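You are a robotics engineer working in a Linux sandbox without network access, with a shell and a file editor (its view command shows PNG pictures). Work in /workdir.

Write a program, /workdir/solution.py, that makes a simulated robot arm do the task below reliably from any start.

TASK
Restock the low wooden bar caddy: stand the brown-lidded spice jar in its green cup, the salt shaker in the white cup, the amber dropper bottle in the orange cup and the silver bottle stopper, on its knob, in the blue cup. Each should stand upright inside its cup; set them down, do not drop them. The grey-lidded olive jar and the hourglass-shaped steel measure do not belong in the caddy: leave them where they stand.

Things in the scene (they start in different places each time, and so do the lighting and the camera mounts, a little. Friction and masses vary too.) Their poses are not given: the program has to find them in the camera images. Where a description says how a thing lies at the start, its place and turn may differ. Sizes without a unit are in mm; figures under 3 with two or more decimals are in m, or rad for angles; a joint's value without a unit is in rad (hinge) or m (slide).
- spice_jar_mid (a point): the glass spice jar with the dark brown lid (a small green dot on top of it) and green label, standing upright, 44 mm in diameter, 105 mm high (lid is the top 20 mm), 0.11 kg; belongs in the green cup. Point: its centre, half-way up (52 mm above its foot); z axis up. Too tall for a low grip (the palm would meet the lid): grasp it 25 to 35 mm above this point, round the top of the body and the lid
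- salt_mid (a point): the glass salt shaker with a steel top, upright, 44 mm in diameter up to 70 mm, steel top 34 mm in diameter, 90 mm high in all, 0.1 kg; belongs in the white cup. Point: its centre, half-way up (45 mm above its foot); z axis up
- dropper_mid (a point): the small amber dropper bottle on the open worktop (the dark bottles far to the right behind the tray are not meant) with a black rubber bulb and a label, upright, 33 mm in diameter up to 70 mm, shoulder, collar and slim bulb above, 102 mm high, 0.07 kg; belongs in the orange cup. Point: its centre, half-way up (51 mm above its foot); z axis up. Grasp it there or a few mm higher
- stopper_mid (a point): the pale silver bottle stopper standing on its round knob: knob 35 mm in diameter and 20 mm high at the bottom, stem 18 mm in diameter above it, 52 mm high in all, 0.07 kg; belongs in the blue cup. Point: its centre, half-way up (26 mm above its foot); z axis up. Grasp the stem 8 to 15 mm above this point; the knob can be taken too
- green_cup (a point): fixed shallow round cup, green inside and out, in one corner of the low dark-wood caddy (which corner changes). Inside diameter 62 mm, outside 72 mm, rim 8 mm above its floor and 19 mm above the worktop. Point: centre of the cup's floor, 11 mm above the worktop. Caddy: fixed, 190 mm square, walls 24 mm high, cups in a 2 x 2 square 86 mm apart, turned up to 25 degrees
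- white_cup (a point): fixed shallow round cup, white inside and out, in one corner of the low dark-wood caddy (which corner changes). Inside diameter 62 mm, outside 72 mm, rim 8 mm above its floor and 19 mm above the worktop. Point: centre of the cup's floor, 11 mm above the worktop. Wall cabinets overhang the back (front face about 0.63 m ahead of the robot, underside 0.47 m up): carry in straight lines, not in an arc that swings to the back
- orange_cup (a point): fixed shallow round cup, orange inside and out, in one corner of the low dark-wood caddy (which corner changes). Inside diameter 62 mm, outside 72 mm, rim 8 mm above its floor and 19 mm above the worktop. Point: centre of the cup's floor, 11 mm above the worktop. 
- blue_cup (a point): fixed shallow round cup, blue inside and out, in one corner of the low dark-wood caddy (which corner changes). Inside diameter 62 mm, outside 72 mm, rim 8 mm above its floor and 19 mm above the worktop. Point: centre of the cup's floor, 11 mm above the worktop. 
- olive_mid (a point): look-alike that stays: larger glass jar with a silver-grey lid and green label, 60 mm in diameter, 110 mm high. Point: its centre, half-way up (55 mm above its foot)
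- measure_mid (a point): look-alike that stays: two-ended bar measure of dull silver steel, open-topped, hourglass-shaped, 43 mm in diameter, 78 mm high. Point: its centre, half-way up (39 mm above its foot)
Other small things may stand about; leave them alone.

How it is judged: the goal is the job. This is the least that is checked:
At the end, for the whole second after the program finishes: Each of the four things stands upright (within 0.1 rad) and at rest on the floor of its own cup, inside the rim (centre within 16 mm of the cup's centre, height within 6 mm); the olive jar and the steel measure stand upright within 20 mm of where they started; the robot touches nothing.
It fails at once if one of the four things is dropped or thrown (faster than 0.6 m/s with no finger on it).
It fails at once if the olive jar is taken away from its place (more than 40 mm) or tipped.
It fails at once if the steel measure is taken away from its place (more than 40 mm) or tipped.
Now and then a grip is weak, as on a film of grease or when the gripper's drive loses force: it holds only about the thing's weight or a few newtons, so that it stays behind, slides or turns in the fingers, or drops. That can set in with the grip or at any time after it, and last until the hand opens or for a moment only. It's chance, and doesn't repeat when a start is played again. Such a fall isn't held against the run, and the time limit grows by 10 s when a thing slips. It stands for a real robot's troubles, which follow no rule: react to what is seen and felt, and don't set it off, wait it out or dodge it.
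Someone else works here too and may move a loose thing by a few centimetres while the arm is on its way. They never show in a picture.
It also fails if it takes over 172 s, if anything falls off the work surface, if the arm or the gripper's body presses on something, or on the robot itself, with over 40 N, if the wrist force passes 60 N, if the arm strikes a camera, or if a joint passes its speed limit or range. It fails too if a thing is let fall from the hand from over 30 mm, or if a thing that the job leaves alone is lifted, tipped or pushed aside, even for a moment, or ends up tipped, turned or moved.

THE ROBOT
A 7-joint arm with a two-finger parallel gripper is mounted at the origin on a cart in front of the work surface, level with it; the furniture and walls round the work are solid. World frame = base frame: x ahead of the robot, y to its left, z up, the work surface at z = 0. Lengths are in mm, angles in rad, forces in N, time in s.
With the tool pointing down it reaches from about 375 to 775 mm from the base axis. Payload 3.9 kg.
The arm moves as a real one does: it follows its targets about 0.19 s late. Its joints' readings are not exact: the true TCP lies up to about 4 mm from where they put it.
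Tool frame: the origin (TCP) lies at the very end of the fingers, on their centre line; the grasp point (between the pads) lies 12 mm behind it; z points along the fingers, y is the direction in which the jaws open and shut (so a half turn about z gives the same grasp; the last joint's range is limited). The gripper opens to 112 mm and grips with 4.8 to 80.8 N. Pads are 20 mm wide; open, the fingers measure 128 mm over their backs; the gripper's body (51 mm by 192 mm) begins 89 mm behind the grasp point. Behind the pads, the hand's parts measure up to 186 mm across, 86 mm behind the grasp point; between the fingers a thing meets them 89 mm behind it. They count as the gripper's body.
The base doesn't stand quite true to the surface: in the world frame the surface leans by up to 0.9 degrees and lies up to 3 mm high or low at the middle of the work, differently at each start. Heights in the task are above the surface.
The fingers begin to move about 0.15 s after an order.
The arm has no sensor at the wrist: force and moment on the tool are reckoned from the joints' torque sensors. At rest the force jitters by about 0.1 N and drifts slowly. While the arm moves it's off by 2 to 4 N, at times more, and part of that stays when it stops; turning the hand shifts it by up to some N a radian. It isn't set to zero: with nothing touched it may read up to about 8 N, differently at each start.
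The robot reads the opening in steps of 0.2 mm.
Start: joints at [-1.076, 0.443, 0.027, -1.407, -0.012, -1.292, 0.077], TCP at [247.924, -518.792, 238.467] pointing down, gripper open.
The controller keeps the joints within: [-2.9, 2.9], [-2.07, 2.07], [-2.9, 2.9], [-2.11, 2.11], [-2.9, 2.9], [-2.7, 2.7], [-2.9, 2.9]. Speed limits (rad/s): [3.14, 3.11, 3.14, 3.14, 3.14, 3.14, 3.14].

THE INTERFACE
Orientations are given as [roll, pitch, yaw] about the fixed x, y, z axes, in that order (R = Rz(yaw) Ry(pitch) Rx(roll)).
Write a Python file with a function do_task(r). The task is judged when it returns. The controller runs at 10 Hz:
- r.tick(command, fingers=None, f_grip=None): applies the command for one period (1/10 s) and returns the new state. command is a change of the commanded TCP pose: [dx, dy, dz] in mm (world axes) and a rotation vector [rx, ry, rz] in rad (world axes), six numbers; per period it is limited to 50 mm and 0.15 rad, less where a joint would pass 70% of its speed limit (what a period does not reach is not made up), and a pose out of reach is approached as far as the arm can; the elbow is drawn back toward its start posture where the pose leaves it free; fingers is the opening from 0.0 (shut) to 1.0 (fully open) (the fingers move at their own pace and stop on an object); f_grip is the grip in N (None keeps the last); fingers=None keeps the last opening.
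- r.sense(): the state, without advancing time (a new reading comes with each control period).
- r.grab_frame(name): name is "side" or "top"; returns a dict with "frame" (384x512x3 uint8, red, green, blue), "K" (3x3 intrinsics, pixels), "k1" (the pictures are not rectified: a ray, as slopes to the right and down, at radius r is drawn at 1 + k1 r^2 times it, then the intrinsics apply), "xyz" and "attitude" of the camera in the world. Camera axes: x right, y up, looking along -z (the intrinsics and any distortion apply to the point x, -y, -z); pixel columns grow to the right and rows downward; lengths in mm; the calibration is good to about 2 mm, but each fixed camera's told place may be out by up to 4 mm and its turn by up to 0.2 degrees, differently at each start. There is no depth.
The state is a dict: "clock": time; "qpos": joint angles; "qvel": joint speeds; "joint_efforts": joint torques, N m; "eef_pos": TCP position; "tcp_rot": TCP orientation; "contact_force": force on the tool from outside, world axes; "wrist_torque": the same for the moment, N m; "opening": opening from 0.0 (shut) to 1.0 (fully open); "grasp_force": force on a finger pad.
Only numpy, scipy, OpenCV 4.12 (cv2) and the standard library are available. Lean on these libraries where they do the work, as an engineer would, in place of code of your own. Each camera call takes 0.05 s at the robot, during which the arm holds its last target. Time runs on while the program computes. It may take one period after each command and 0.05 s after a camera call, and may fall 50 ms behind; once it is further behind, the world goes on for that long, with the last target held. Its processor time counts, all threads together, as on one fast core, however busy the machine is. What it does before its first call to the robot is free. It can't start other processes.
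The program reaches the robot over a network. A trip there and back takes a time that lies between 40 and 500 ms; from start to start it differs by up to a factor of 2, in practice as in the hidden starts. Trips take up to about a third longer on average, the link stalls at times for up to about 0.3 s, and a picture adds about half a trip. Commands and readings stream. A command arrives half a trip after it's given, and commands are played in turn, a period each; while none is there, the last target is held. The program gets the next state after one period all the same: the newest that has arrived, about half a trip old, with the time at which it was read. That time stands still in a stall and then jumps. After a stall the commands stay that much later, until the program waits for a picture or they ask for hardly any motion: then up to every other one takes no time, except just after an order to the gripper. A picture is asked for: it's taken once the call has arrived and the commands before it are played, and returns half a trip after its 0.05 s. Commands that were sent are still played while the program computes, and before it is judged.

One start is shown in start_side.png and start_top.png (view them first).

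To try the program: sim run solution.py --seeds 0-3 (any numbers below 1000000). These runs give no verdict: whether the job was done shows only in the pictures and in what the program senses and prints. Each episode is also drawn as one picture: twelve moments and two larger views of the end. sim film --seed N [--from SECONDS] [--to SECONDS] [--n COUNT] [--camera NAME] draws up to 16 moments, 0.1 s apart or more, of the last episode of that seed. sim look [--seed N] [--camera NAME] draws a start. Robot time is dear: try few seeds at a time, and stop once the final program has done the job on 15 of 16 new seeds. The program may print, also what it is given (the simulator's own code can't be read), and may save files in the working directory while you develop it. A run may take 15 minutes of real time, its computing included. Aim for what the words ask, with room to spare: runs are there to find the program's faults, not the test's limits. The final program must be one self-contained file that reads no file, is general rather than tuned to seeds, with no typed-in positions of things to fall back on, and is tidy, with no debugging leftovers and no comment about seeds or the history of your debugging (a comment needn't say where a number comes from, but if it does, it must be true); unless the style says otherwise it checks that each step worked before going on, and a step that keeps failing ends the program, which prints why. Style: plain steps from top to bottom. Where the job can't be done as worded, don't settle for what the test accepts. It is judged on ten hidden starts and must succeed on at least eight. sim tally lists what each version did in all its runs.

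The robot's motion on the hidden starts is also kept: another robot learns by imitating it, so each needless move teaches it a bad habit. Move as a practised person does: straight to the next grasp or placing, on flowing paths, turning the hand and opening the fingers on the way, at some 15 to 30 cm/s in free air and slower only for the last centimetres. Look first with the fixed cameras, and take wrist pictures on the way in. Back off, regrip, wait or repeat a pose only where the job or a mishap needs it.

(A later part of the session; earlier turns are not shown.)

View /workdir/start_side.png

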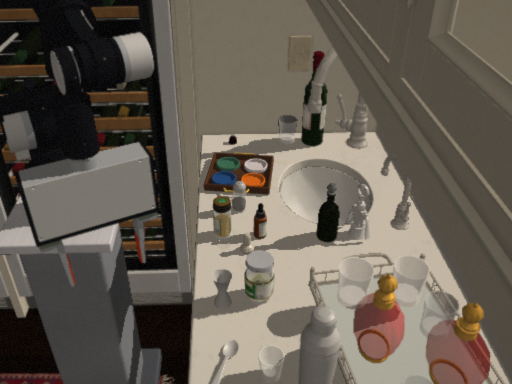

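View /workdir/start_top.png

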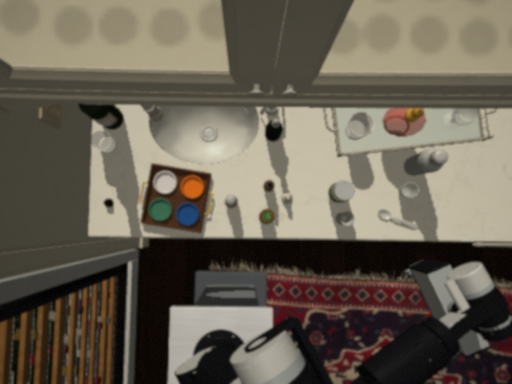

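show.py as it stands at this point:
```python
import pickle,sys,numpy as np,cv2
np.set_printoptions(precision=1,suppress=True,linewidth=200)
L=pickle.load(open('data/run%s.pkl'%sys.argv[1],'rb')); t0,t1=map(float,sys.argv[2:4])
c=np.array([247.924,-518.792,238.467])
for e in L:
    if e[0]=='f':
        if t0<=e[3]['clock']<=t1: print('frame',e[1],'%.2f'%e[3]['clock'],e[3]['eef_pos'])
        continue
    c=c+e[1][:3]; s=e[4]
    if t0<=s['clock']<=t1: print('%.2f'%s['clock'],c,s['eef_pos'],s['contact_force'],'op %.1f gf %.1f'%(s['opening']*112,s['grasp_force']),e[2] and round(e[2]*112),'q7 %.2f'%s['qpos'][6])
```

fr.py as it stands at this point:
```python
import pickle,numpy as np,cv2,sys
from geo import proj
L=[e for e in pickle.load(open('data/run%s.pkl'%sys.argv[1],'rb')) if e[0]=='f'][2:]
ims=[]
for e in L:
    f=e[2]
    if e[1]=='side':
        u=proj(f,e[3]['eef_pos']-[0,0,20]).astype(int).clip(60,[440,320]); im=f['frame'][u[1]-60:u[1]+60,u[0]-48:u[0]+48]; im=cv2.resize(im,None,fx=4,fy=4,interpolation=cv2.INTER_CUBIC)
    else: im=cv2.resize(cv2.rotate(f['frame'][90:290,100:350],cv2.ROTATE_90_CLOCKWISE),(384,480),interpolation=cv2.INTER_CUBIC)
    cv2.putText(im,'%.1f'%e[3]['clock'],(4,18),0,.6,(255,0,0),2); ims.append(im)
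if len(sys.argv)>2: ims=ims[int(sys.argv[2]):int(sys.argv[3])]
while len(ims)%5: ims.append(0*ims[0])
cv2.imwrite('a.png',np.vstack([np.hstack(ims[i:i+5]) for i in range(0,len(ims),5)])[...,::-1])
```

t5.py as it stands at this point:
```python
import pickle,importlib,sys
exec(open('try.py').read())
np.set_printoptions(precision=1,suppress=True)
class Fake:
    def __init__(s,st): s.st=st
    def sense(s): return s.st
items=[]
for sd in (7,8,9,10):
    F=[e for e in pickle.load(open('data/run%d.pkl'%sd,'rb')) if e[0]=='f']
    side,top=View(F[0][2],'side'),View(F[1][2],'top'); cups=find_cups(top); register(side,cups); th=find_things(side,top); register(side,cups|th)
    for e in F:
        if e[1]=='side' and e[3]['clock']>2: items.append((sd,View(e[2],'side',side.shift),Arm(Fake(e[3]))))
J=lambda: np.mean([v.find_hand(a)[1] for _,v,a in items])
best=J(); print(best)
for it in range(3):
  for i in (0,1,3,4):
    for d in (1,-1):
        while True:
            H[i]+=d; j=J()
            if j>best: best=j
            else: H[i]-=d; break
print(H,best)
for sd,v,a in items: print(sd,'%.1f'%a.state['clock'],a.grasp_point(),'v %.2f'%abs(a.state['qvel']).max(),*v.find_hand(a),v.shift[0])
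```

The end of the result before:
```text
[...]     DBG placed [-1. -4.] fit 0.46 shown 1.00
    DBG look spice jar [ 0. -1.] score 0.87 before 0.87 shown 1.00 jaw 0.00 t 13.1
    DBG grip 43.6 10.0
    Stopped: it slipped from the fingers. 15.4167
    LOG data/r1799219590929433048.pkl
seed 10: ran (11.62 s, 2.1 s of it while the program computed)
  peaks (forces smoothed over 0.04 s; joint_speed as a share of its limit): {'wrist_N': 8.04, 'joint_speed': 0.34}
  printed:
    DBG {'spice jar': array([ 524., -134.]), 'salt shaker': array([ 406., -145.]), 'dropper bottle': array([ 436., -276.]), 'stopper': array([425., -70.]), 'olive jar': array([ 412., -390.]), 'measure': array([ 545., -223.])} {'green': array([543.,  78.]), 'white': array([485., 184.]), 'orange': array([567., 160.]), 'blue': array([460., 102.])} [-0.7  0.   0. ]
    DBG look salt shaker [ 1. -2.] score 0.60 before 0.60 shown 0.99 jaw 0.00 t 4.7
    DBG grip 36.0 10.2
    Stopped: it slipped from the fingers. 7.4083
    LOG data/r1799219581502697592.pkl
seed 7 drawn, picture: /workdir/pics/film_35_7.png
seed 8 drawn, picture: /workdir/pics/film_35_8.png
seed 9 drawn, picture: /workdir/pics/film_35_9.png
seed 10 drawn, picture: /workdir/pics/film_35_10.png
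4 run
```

```bash
cd /workdir; python show.py 9 13.6 16; echo; python show.py 10 5.4 8; echo; python show.py 7 27.5 30;  python fr.py 9; cp a.png b.png; python fr.py 10;  python -c "
import cv2,numpy as np; cv2.imwrite('b.png',np.vstack([cv2.imread('b.png'),cv2.imread('a.png')]))"; python fr.py 7
```

View /workdir/b.png

View /workdir/a.png

View /workdir/pics/film_35_9.png

```text
13.62 [ 559.5 -163.8   78.3] [ 561.8 -164.   121.3] [-2.2 -1.6 -1.7] op 70.1 gf 0.0 None q7 1.33
13.73 [ 559.4 -163.8   71.6] [ 560.8 -163.9  107.7] [-1.4 -3.9 -2.3] op 70.1 gf 0.0 None q7 1.33
13.83 [ 559.4 -163.8   68.6] [ 559.9 -163.7   93.9] [-1.1 -2.6 -0.5] op 70.1 gf 0.0 None q7 1.33
13.93 [ 559.4 -163.8   70.1] [ 559.4 -163.7   82.7] [-1.8 -2.7 -2.3] op 70.1 gf 0.0 0.0 q7 1.33
14.03 [ 559.4 -163.8   70.1] [ 559.2 -163.8   75.1] [-1.3 -1.9 -2.2] op 70.1 gf 0.0 0.0 q7 1.33
14.12 [ 559.4 -163.8   70.1] [ 559.2 -163.7   71.3] [-1.6 -1.9 -1.9] op 70.1 gf 0.0 0.0 q7 1.33
14.23 [ 559.4 -163.8   70.1] [ 559.4 -163.8   70.3] [-1.1 -1.7 -1.6] op 62.3 gf 0.0 0.0 q7 1.34
14.33 [ 559.4 -163.8   70.1] [ 559.5 -163.9   70.1] [-0.6 -1.4 -2.1] op 50.4 gf 0.0 0.0 q7 1.34
14.43 [ 559.4 -163.8   70.1] [ 559.5 -163.9   70. ] [-0.9 -2.   0.7] op 43.6 gf 10.0 0.0 q7 1.34
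14.53 [ 559.4 -163.8   70.1] [ 559.6 -163.9   70. ] [-1.2 -1.8  2.9] op 43.6 gf 10.0 0.0 q7 1.34
14.62 [ 559.5 -163.8   73.3] [ 559.5 -163.9   69.7] [-0.3 -2.7 -1.5] op 43.8 gf 5.1 None q7 1.34
14.72 [ 559.5 -163.8   83. ] [ 559.1 -163.7   69.4] [-0.4 -2.7 -1.1] op 43.8 gf 4.2 None q7 1.34
14.84 [ 559.5 -163.5   99. ] [ 559.2 -163.8   69.3] [-0.7 -2.7 -1.2] op 43.8 gf 4.1 None q7 1.34
14.93 [ 559.4 -161.1  113.9] [ 559.2 -163.7   69.8] [ 0.5 -3.  -2.4] op 43.8 gf 4.1 None q7 1.34
15.04 [ 559.1 -155.   121.7] [ 555.9 -162.9   77.5] [-2.5 -1.6 -3. ] op 43.8 gf 4.1 None q7 1.34
15.13 [ 558.6 -142.7  125.3] [ 556.7 -162.8   90.8] [-0.7 -0.4 -1.1] op 43.8 gf 4.1 None q7 1.34
15.21 [ 557.8 -123.5  126.1] [ 558.  -162.9  102.7] [-1.6 -1.5  0.1] op 43.6 gf 4.1 None q7 1.35
15.32 [556.7 -97.8 126.1] [ 558.2 -160.   116.2] [-1.9 -2.4 -2.4] op 16.6 gf 0.0 None q7 1.36
15.42 [555.6 -70.  126.1] [ 559.2 -150.6  122.4] [-2.6 -1.5 -1.2] op 2.6 gf 0.0 None q7 1.38
15.53 [555.6 -70.  126.1] [ 561.  -132.7  126.5] [-1.  -3.9 -0.6] op 0.5 gf 0.0 80 q7 1.40
15.62 [555.6 -70.  126.1] [ 558.9 -112.3  127. ] [-1.  -2.3 -2.2] op 0.5 gf 0.0 80 q7 1.44
15.72 [555.6 -70.  126.1] [556.9 -87.1 127.5] [-1.3  1.3 -1.4] op 0.5 gf 0.0 80 q7 1.48
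frame side 16.00 [555.8 -70.8 126.5]

5.41 [ 405.9 -145.3   56.9] [ 406.5 -144.   109.8] [1.  5.3 2.9] op 62.0 gf 0.0 None q7 1.32
5.52 [ 405.9 -145.3   51.1] [ 406.9 -144.5  100.9] [1.1 5.4 2.8] op 62.0 gf 0.0 None q7 1.32
5.54 [ 405.9 -145.3   48.6] [ 406.8 -144.8   98.1] [-0.7  4.1  2.3] op 62.0 gf 0.0 None q7 1.32
5.72 [ 405.9 -145.3   50.1] [ 406.3 -145.2   75.8] [0.5 3.  1.8] op 62.0 gf 0.0 0.0 q7 1.32
5.80 [ 405.9 -145.3   50.1] [ 406.1 -144.9   66.6] [-0.1  4.   1.9] op 62.0 gf 0.0 0.0 q7 1.31
5.92 [ 405.9 -145.3   50.1] [ 405.8 -145.1   57.1] [2.3 5.  0.8] op 62.0 gf 0.0 0.0 q7 1.31
6.00 [ 405.9 -145.3   50.1] [ 405.7 -145.2   52.7] [2.1 4.6 1.2] op 62.0 gf 0.0 0.0 q7 1.31
6.08 [ 405.9 -145.3   50.1] [ 405.6 -145.2   50.7] [1.9 4.4 0.7] op 61.6 gf 0.0 0.0 q7 1.31
6.21 [ 405.9 -145.3   50.1] [ 405.7 -145.3   50.3] [1.9 4.5 1.2] op 49.5 gf 0.0 0.0 q7 1.30
6.32 [ 405.9 -145.3   50.1] [ 405.5 -145.2   50.2] [0.6 4.4 2.5] op 36.2 gf 6.5 0.0 q7 1.30
6.42 [ 405.9 -145.3   50.1] [ 405.3 -145.2   50.2] [2.9 4.6 5.7] op 36.0 gf 10.2 0.0 q7 1.30
6.50 [ 405.9 -145.3   53.3] [ 405.2 -145.2   50.1] [3.  4.8 9. ] op 36.0 gf 10.4 None q7 1.30
6.61 [ 405.9 -145.3   62.6] [ 404.9 -145.1   50. ] [1.6 4.6 5.2] op 36.0 gf 10.1 None q7 1.30
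6.71 [ 405.9 -145.3   78.2] [ 404.5 -145.    49.7] [2.5 4.1 5.9] op 36.0 gf 10.2 None q7 1.29
6.81 [ 406.2 -144.2   99.4] [ 404.6 -145.    49.6] [1.6 4.7 4.9] op 36.0 gf 10.1 None q7 1.29
6.91 [ 407.2 -139.9  116.6] [ 405.5 -145.3   50.3] [1.6 4.6 4.1] op 35.8 gf 10.0 None q7 1.29
7.01 [ 409.  -132.3  126.4] [ 404.2 -145.1   52.9] [1.6 4.  2.5] op 35.0 gf 10.0 None q7 1.29
7.10 [ 411.9 -120.2  131.3] [ 404.2 -144.9   61.7] [ 0.9  2.9 -0.2] op 33.2 gf 10.0 None q7 1.29
7.20 [ 416.3 -101.3  132.6] [ 404.4 -144.3   77.1] [ 2.2  4.9 -0.4] op 32.7 gf 9.9 None q7 1.29
7.32 [422.2 -76.5 132.6] [ 406.2 -141.8   98. ] [1.4 4.4 2.8] op 7.8 gf 0.0 None q7 1.30
7.41 [428.5 -49.8 132.6] [ 407.6 -136.9  111.4] [0.3 3.5 3.6] op 1.2 gf 0.0 None q7 1.31
7.52 [428.5 -49.8 132.6] [ 409.5 -128.5  122.3] [-0.6  2.   3.3] op 0.5 gf 0.0 80 q7 1.34
7.59 [428.5 -49.8 132.6] [ 411.3 -120.4  127. ] [-1.4  3.3  1.5] op 0.5 gf 0.0 80 q7 1.36
7.71 [428.5 -49.8 132.6] [416.1 -99.9 130.1] [1.8 2.8 1.9] op 0.5 gf 0.0 80 q7 1.42

27.54 [474.1 126.7 183.4] [463.4  20.3 208. ] [ 1.  -3.8 -0.9] op 43.6 gf 10.0 None q7 1.73
27.65 [477.2 153.6 178.9] [464.7  48.9 201.9] [ 0.1 -3.9 -2. ] op 43.6 gf 10.0 None q7 1.79
27.73 [480.4 180.4 174.4] [466.2  70.8 197.4] [ 1.6 -3.4 -2.1] op 43.6 gf 10.0 None q7 1.84
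27.86 [483.2 204.6 170. ] [470.5 104.2 192. ] [ 0.9 -2.9 -0.8] op 43.6 gf 10.0 None q7 1.91
27.95 [485.3 222.  164. ] [473.5 128.7 188. ] [ 1.  -3.5 -1.2] op 43.6 gf 10.0 None q7 1.96
28.06 [486.6 233.5 154. ] [477.1 157.5 183.2] [ 1.  -4.  -0.5] op 43.6 gf 10.0 None q7 2.02
28.16 [487.7 242.7 136.8] [480.1 182.8 178.7] [ 1.3 -2.8  0.2] op 43.6 gf 10.0 None q7 2.07
28.24 [488.2 246.6 118.9] [482.1 201.  174.3] [ 0.5 -2.3 -1.3] op 43.6 gf 10.0 None q7 2.10
28.35 [488.3 247.4 106.3] [484.6 219.4 165.9] [ 0.7 -2.5  0.6] op 43.6 gf 10.0 None q7 2.13
28.46 [488.3 247.6  97.8] [486.5 234.6 150.7] [-1.  -3.2 -0.6] op 43.6 gf 10.0 None q7 2.16
28.57 [488.3 247.6  92. ] [489.  246.1 133.4] [ 1.2 -0.9 -0.7] op 43.6 gf 10.0 None q7 2.17
28.67 [488.3 247.6  88.1] [489.4 249.6 118.7] [ 1.1 -1.8 -0.7] op 43.6 gf 10.0 None q7 2.18
28.77 [488.3 247.6  86.2] [489.  249.  106.6] [ 0.8 -1.9 -2.7] op 43.6 gf 10.0 None q7 2.18
28.86 [488.3 247.6  84.8] [489.  248.1  98.6] [ 0.9 -2.3 -2.2] op 43.6 gf 10.0 None q7 2.18
28.95 [488.3 247.6  83.4] [489.2 247.4  93.1] [ 1.  -3.3 -1. ] op 43.6 gf 10.0 None q7 2.18
29.07 [488.3 247.6  82. ] [489.6 246.4  90.2] [-3.3 -2.6 22.6] op 43.6 gf 10.0 None q7 2.18
29.17 [488.3 247.6  86.2] [490.  246.7  89.3] [-2.5 -3.7 22. ] op 43.6 gf 10.0 None q7 2.17
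29.23 [488.3 247.6  86.2] [490.2 246.9  88.4] [-2.9 -3.6 20.9] op 43.6 gf 10.0 70 q7 2.17
29.36 [488.3 247.6  86.2] [490.2 247.   86.8] [-2.2 -3.6 21.9] op 43.6 gf 10.0 70 q7 2.17
29.46 [488.3 247.6  86.2] [490.1 246.9  86.8] [ 1.4 -2.  16.4] op 43.6 gf 10.0 70 q7 2.17
frame side 29.77 [487.8 246.8  85.1]
29.93 [488.3 247.6  89.3] [488.  247.3  85.4] [ 0.3 -2.9 -0. ] op 69.9 gf 0.0 None q7 2.16
```

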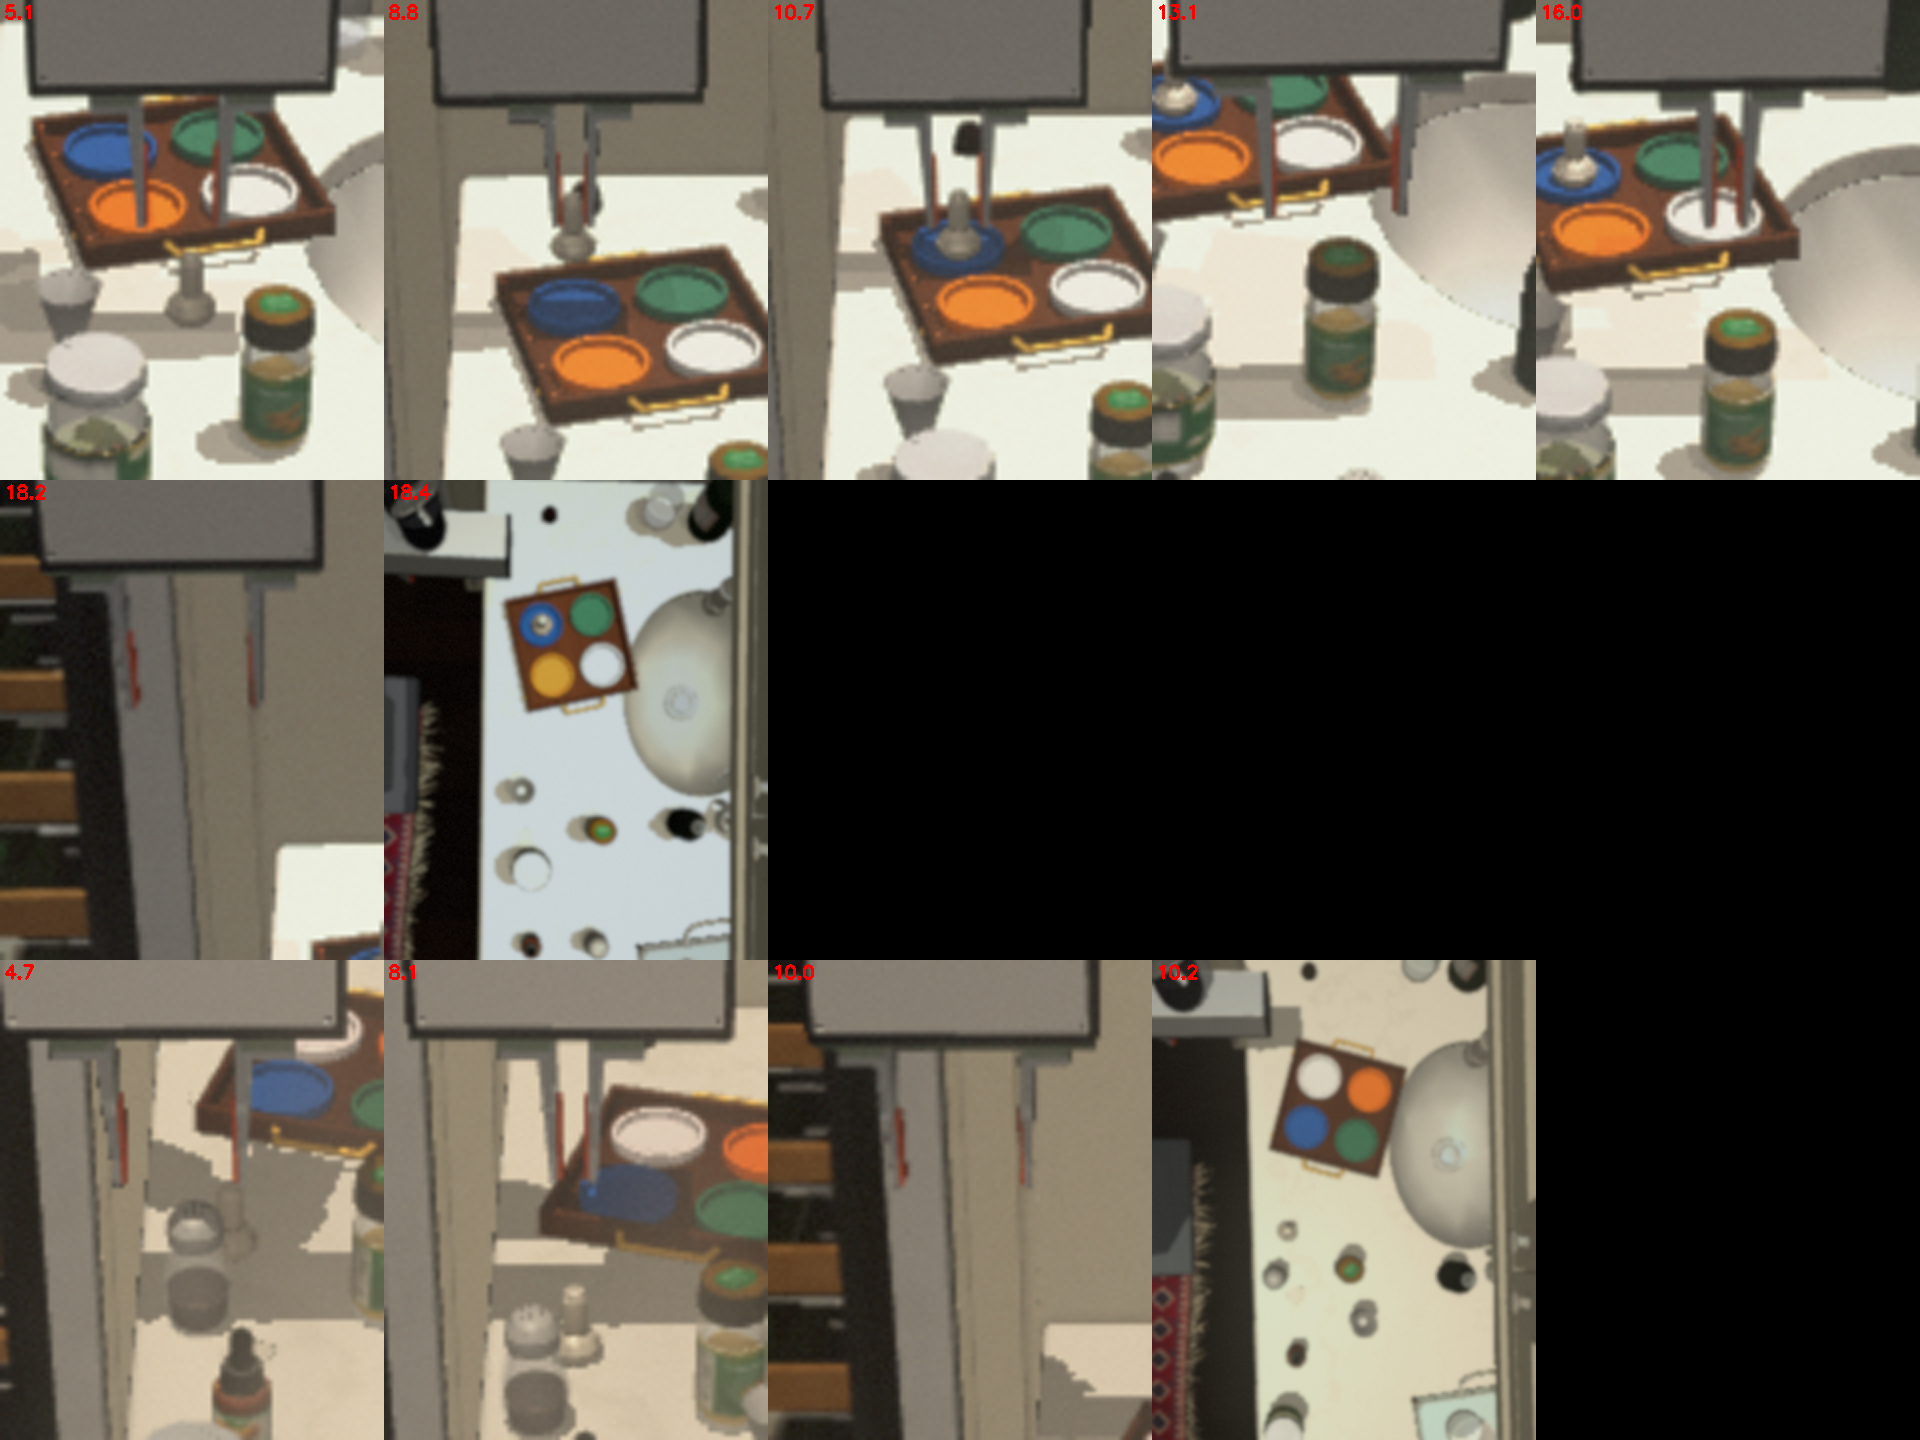

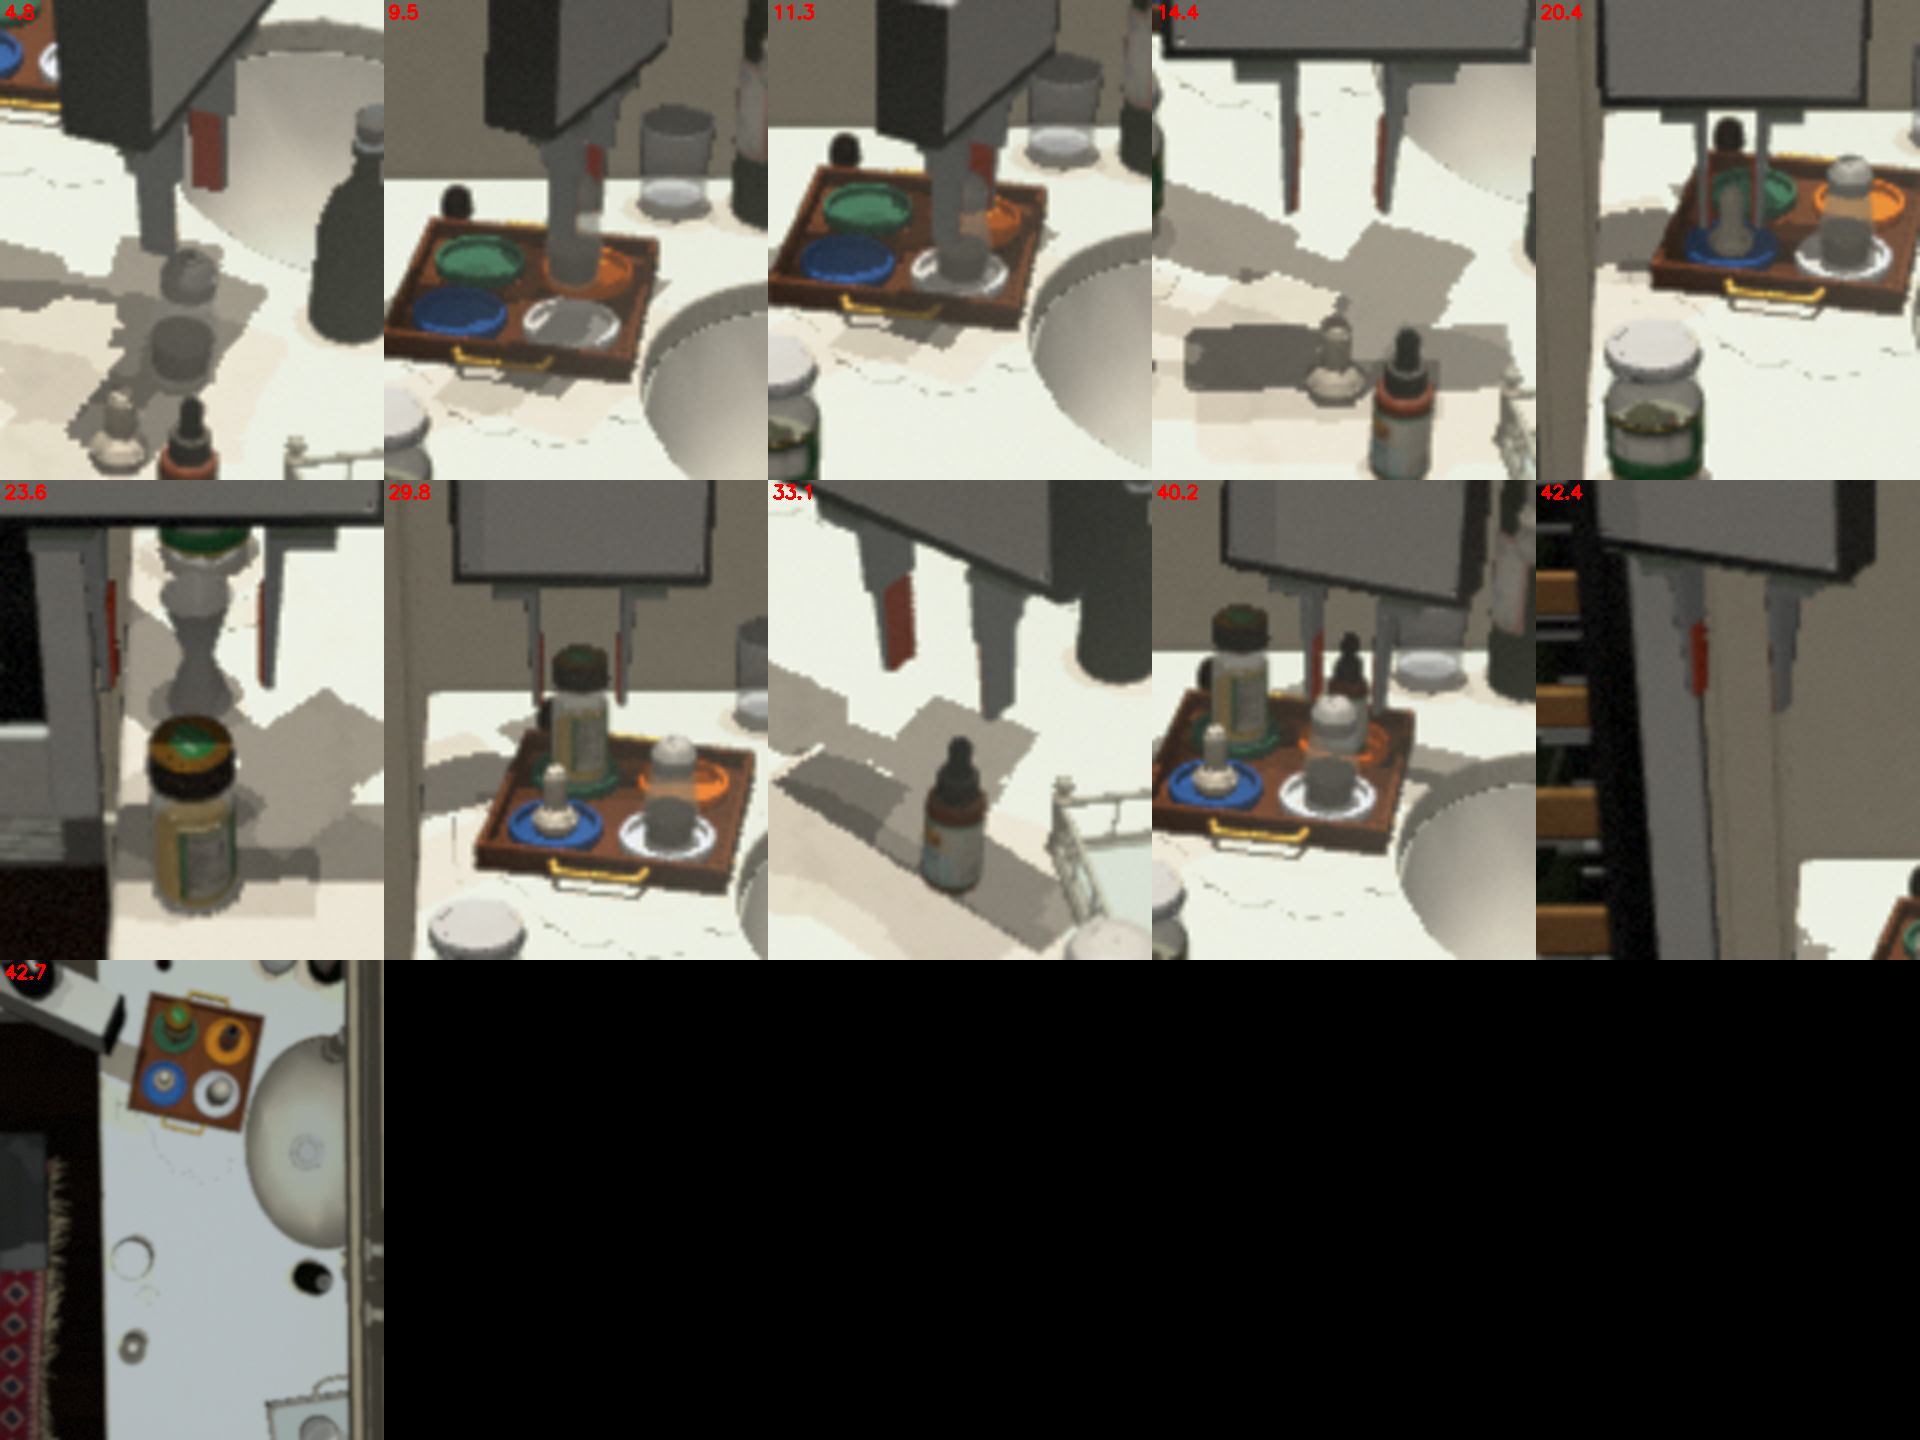

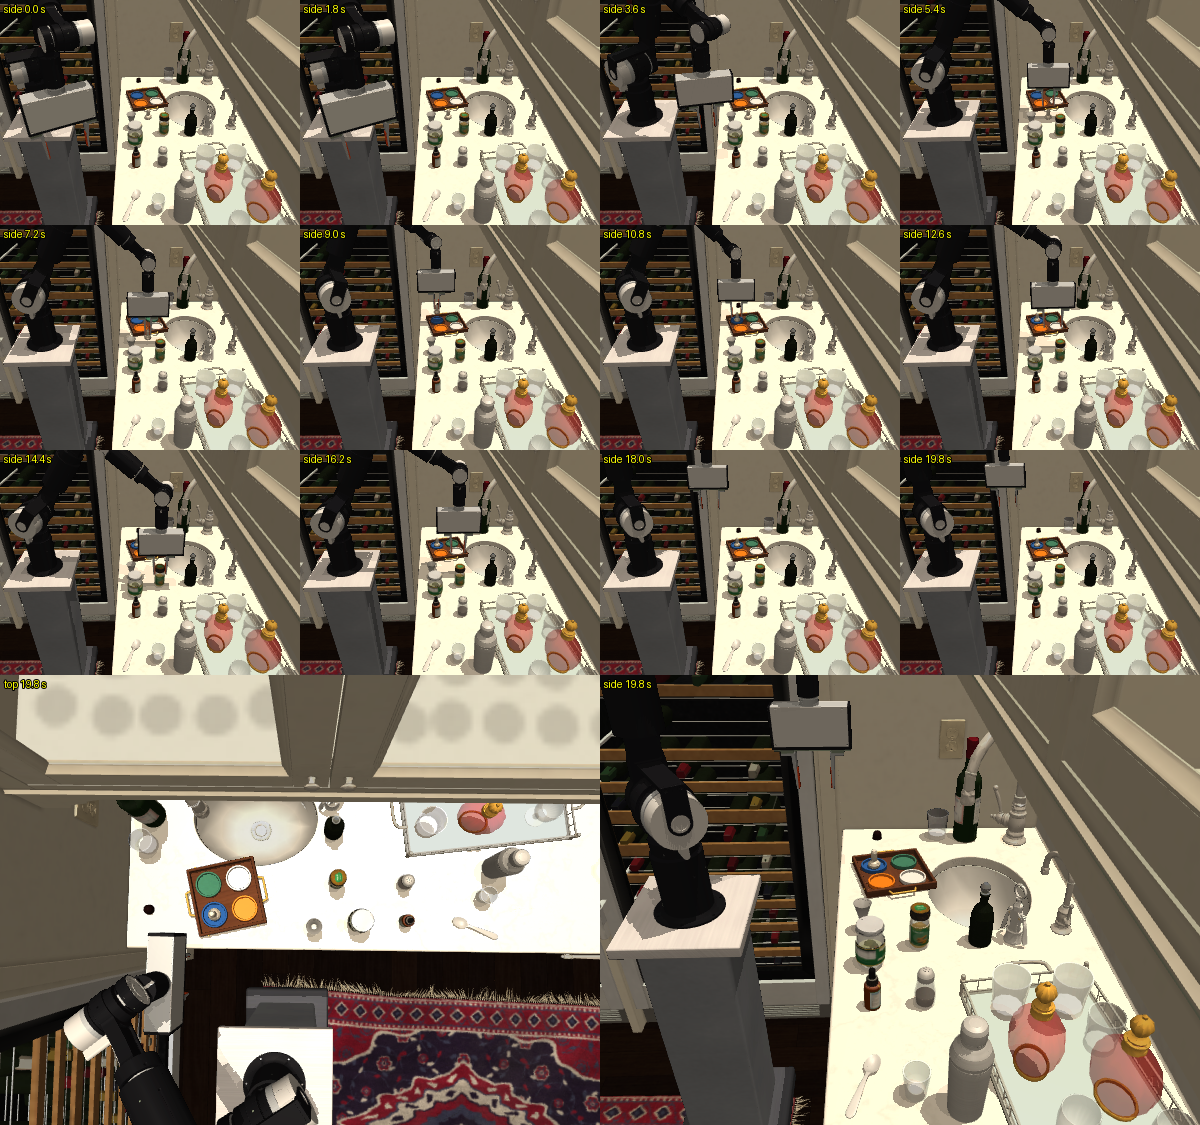

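```bash
cd /workdir; cat > t6.py <<'E'
import pickle,sys
exec(open('try.py').read())
np.set_printoptions(precision=2,suppress=True)
class Fake:
    def __init__(s,st): s.st=st
    def sense(s): return s.st
def fit(v,n,p,w,bgs):
    F=around(p,10); out=[]
    for bg in bgs:
        b,so=v.solids(n,p,UP); f,sh=v.slide(v.draw(np.array(bg,float),so),v.project(F)-v.project(p),w); out.append(f.max())
    return np.array(out),sh.mean().round(2)
for sd in (7,8):
    F=[e for e in pickle.load(open('data/run%d.pkl'%sd,'rb')) if e[0]=='f']
    side,top=View(F[0][2],'side'),View(F[1][2],'top'); cups=find_cups(top); register(side,cups); th=find_things(side,top); register(side,cups|th)
    s2,t2=View(F[-2][2],'side',side.shift),View(F[-1][2],'top')
    pl={n:cups[JOBS[n][0]] for n in JOBS}
    for n,p in pl.items():
        bgs=[(90,90,90),(40,40,40),WOOD,CUP_COLOURS[JOBS[n][0]]]
        w=s2.clear_of({k:q for k,q in pl.items() if k!=n},p)
        print(sd,n,'side',*fit(s2,n,p,w,bgs),'neg',fit(side,n,p,w,bgs)[0],'| top',fit(t2,n,p,None,bgs)[0],'neg',fit(top,n,p,None,bgs)[0])
E
python t6.py
```

```text
7 spice jar side [0.45 0.54 0.32 0.5 ] 0.95 neg [0.09 0.26 0.32 0.12] | top [0.47 0.59 0.32 0.65] neg [0.09 0.1  0.46 0.01]
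7 salt shaker side [0.48 0.25 0.28 0.43] 1.0 neg [0.09 0.05 0.03 0.1 ] | top [0.86 0.32 0.33 0.83] neg [-0.07  0.55  0.56 -0.11]
7 dropper bottle side [0.65 0.59 0.41 0.56] 0.65 neg [-0.15 -0.09  0.05 -0.05] | top [0.6  0.51 0.61 0.86] neg [-0.12 -0.14  0.14 -0.08]
7 stopper side [0.17 0.59 0.45 0.66] 1.0 neg [-0.04  0.2   0.31 -0.03] | top [0.13 0.47 0.21 0.86] neg [-0.15  0.3   0.36  0.13]
8 spice jar side [0.56 0.54 0.29 0.52] 0.84 neg [0.05 0.21 0.22 0.17] | top [0.37 0.58 0.34 0.66] neg [0.09 0.1  0.48 0.01]
8 salt shaker side [0.47 0.17 0.16 0.45] 1.0 neg [0.11 0.06 0.11 0.12] | top [0.77 0.32 0.33 0.72] neg [-0.08  0.55  0.57 -0.12]
8 dropper bottle side [0.42 0.45 0.53 0.55] 1.0 neg [-0.07  0.01 -0.02 -0.06] | top [0.63 0.57 0.54 0.79] neg [-0.12 -0.19  0.2  -0.  ]
8 stopper side [0.24 0.43 0.32 0.52] 0.6 neg [0.07 0.21 0.28 0.07] | top [0.15 0.49 0.25 0.82] neg [-0.18  0.34  0.41  0.12]
```

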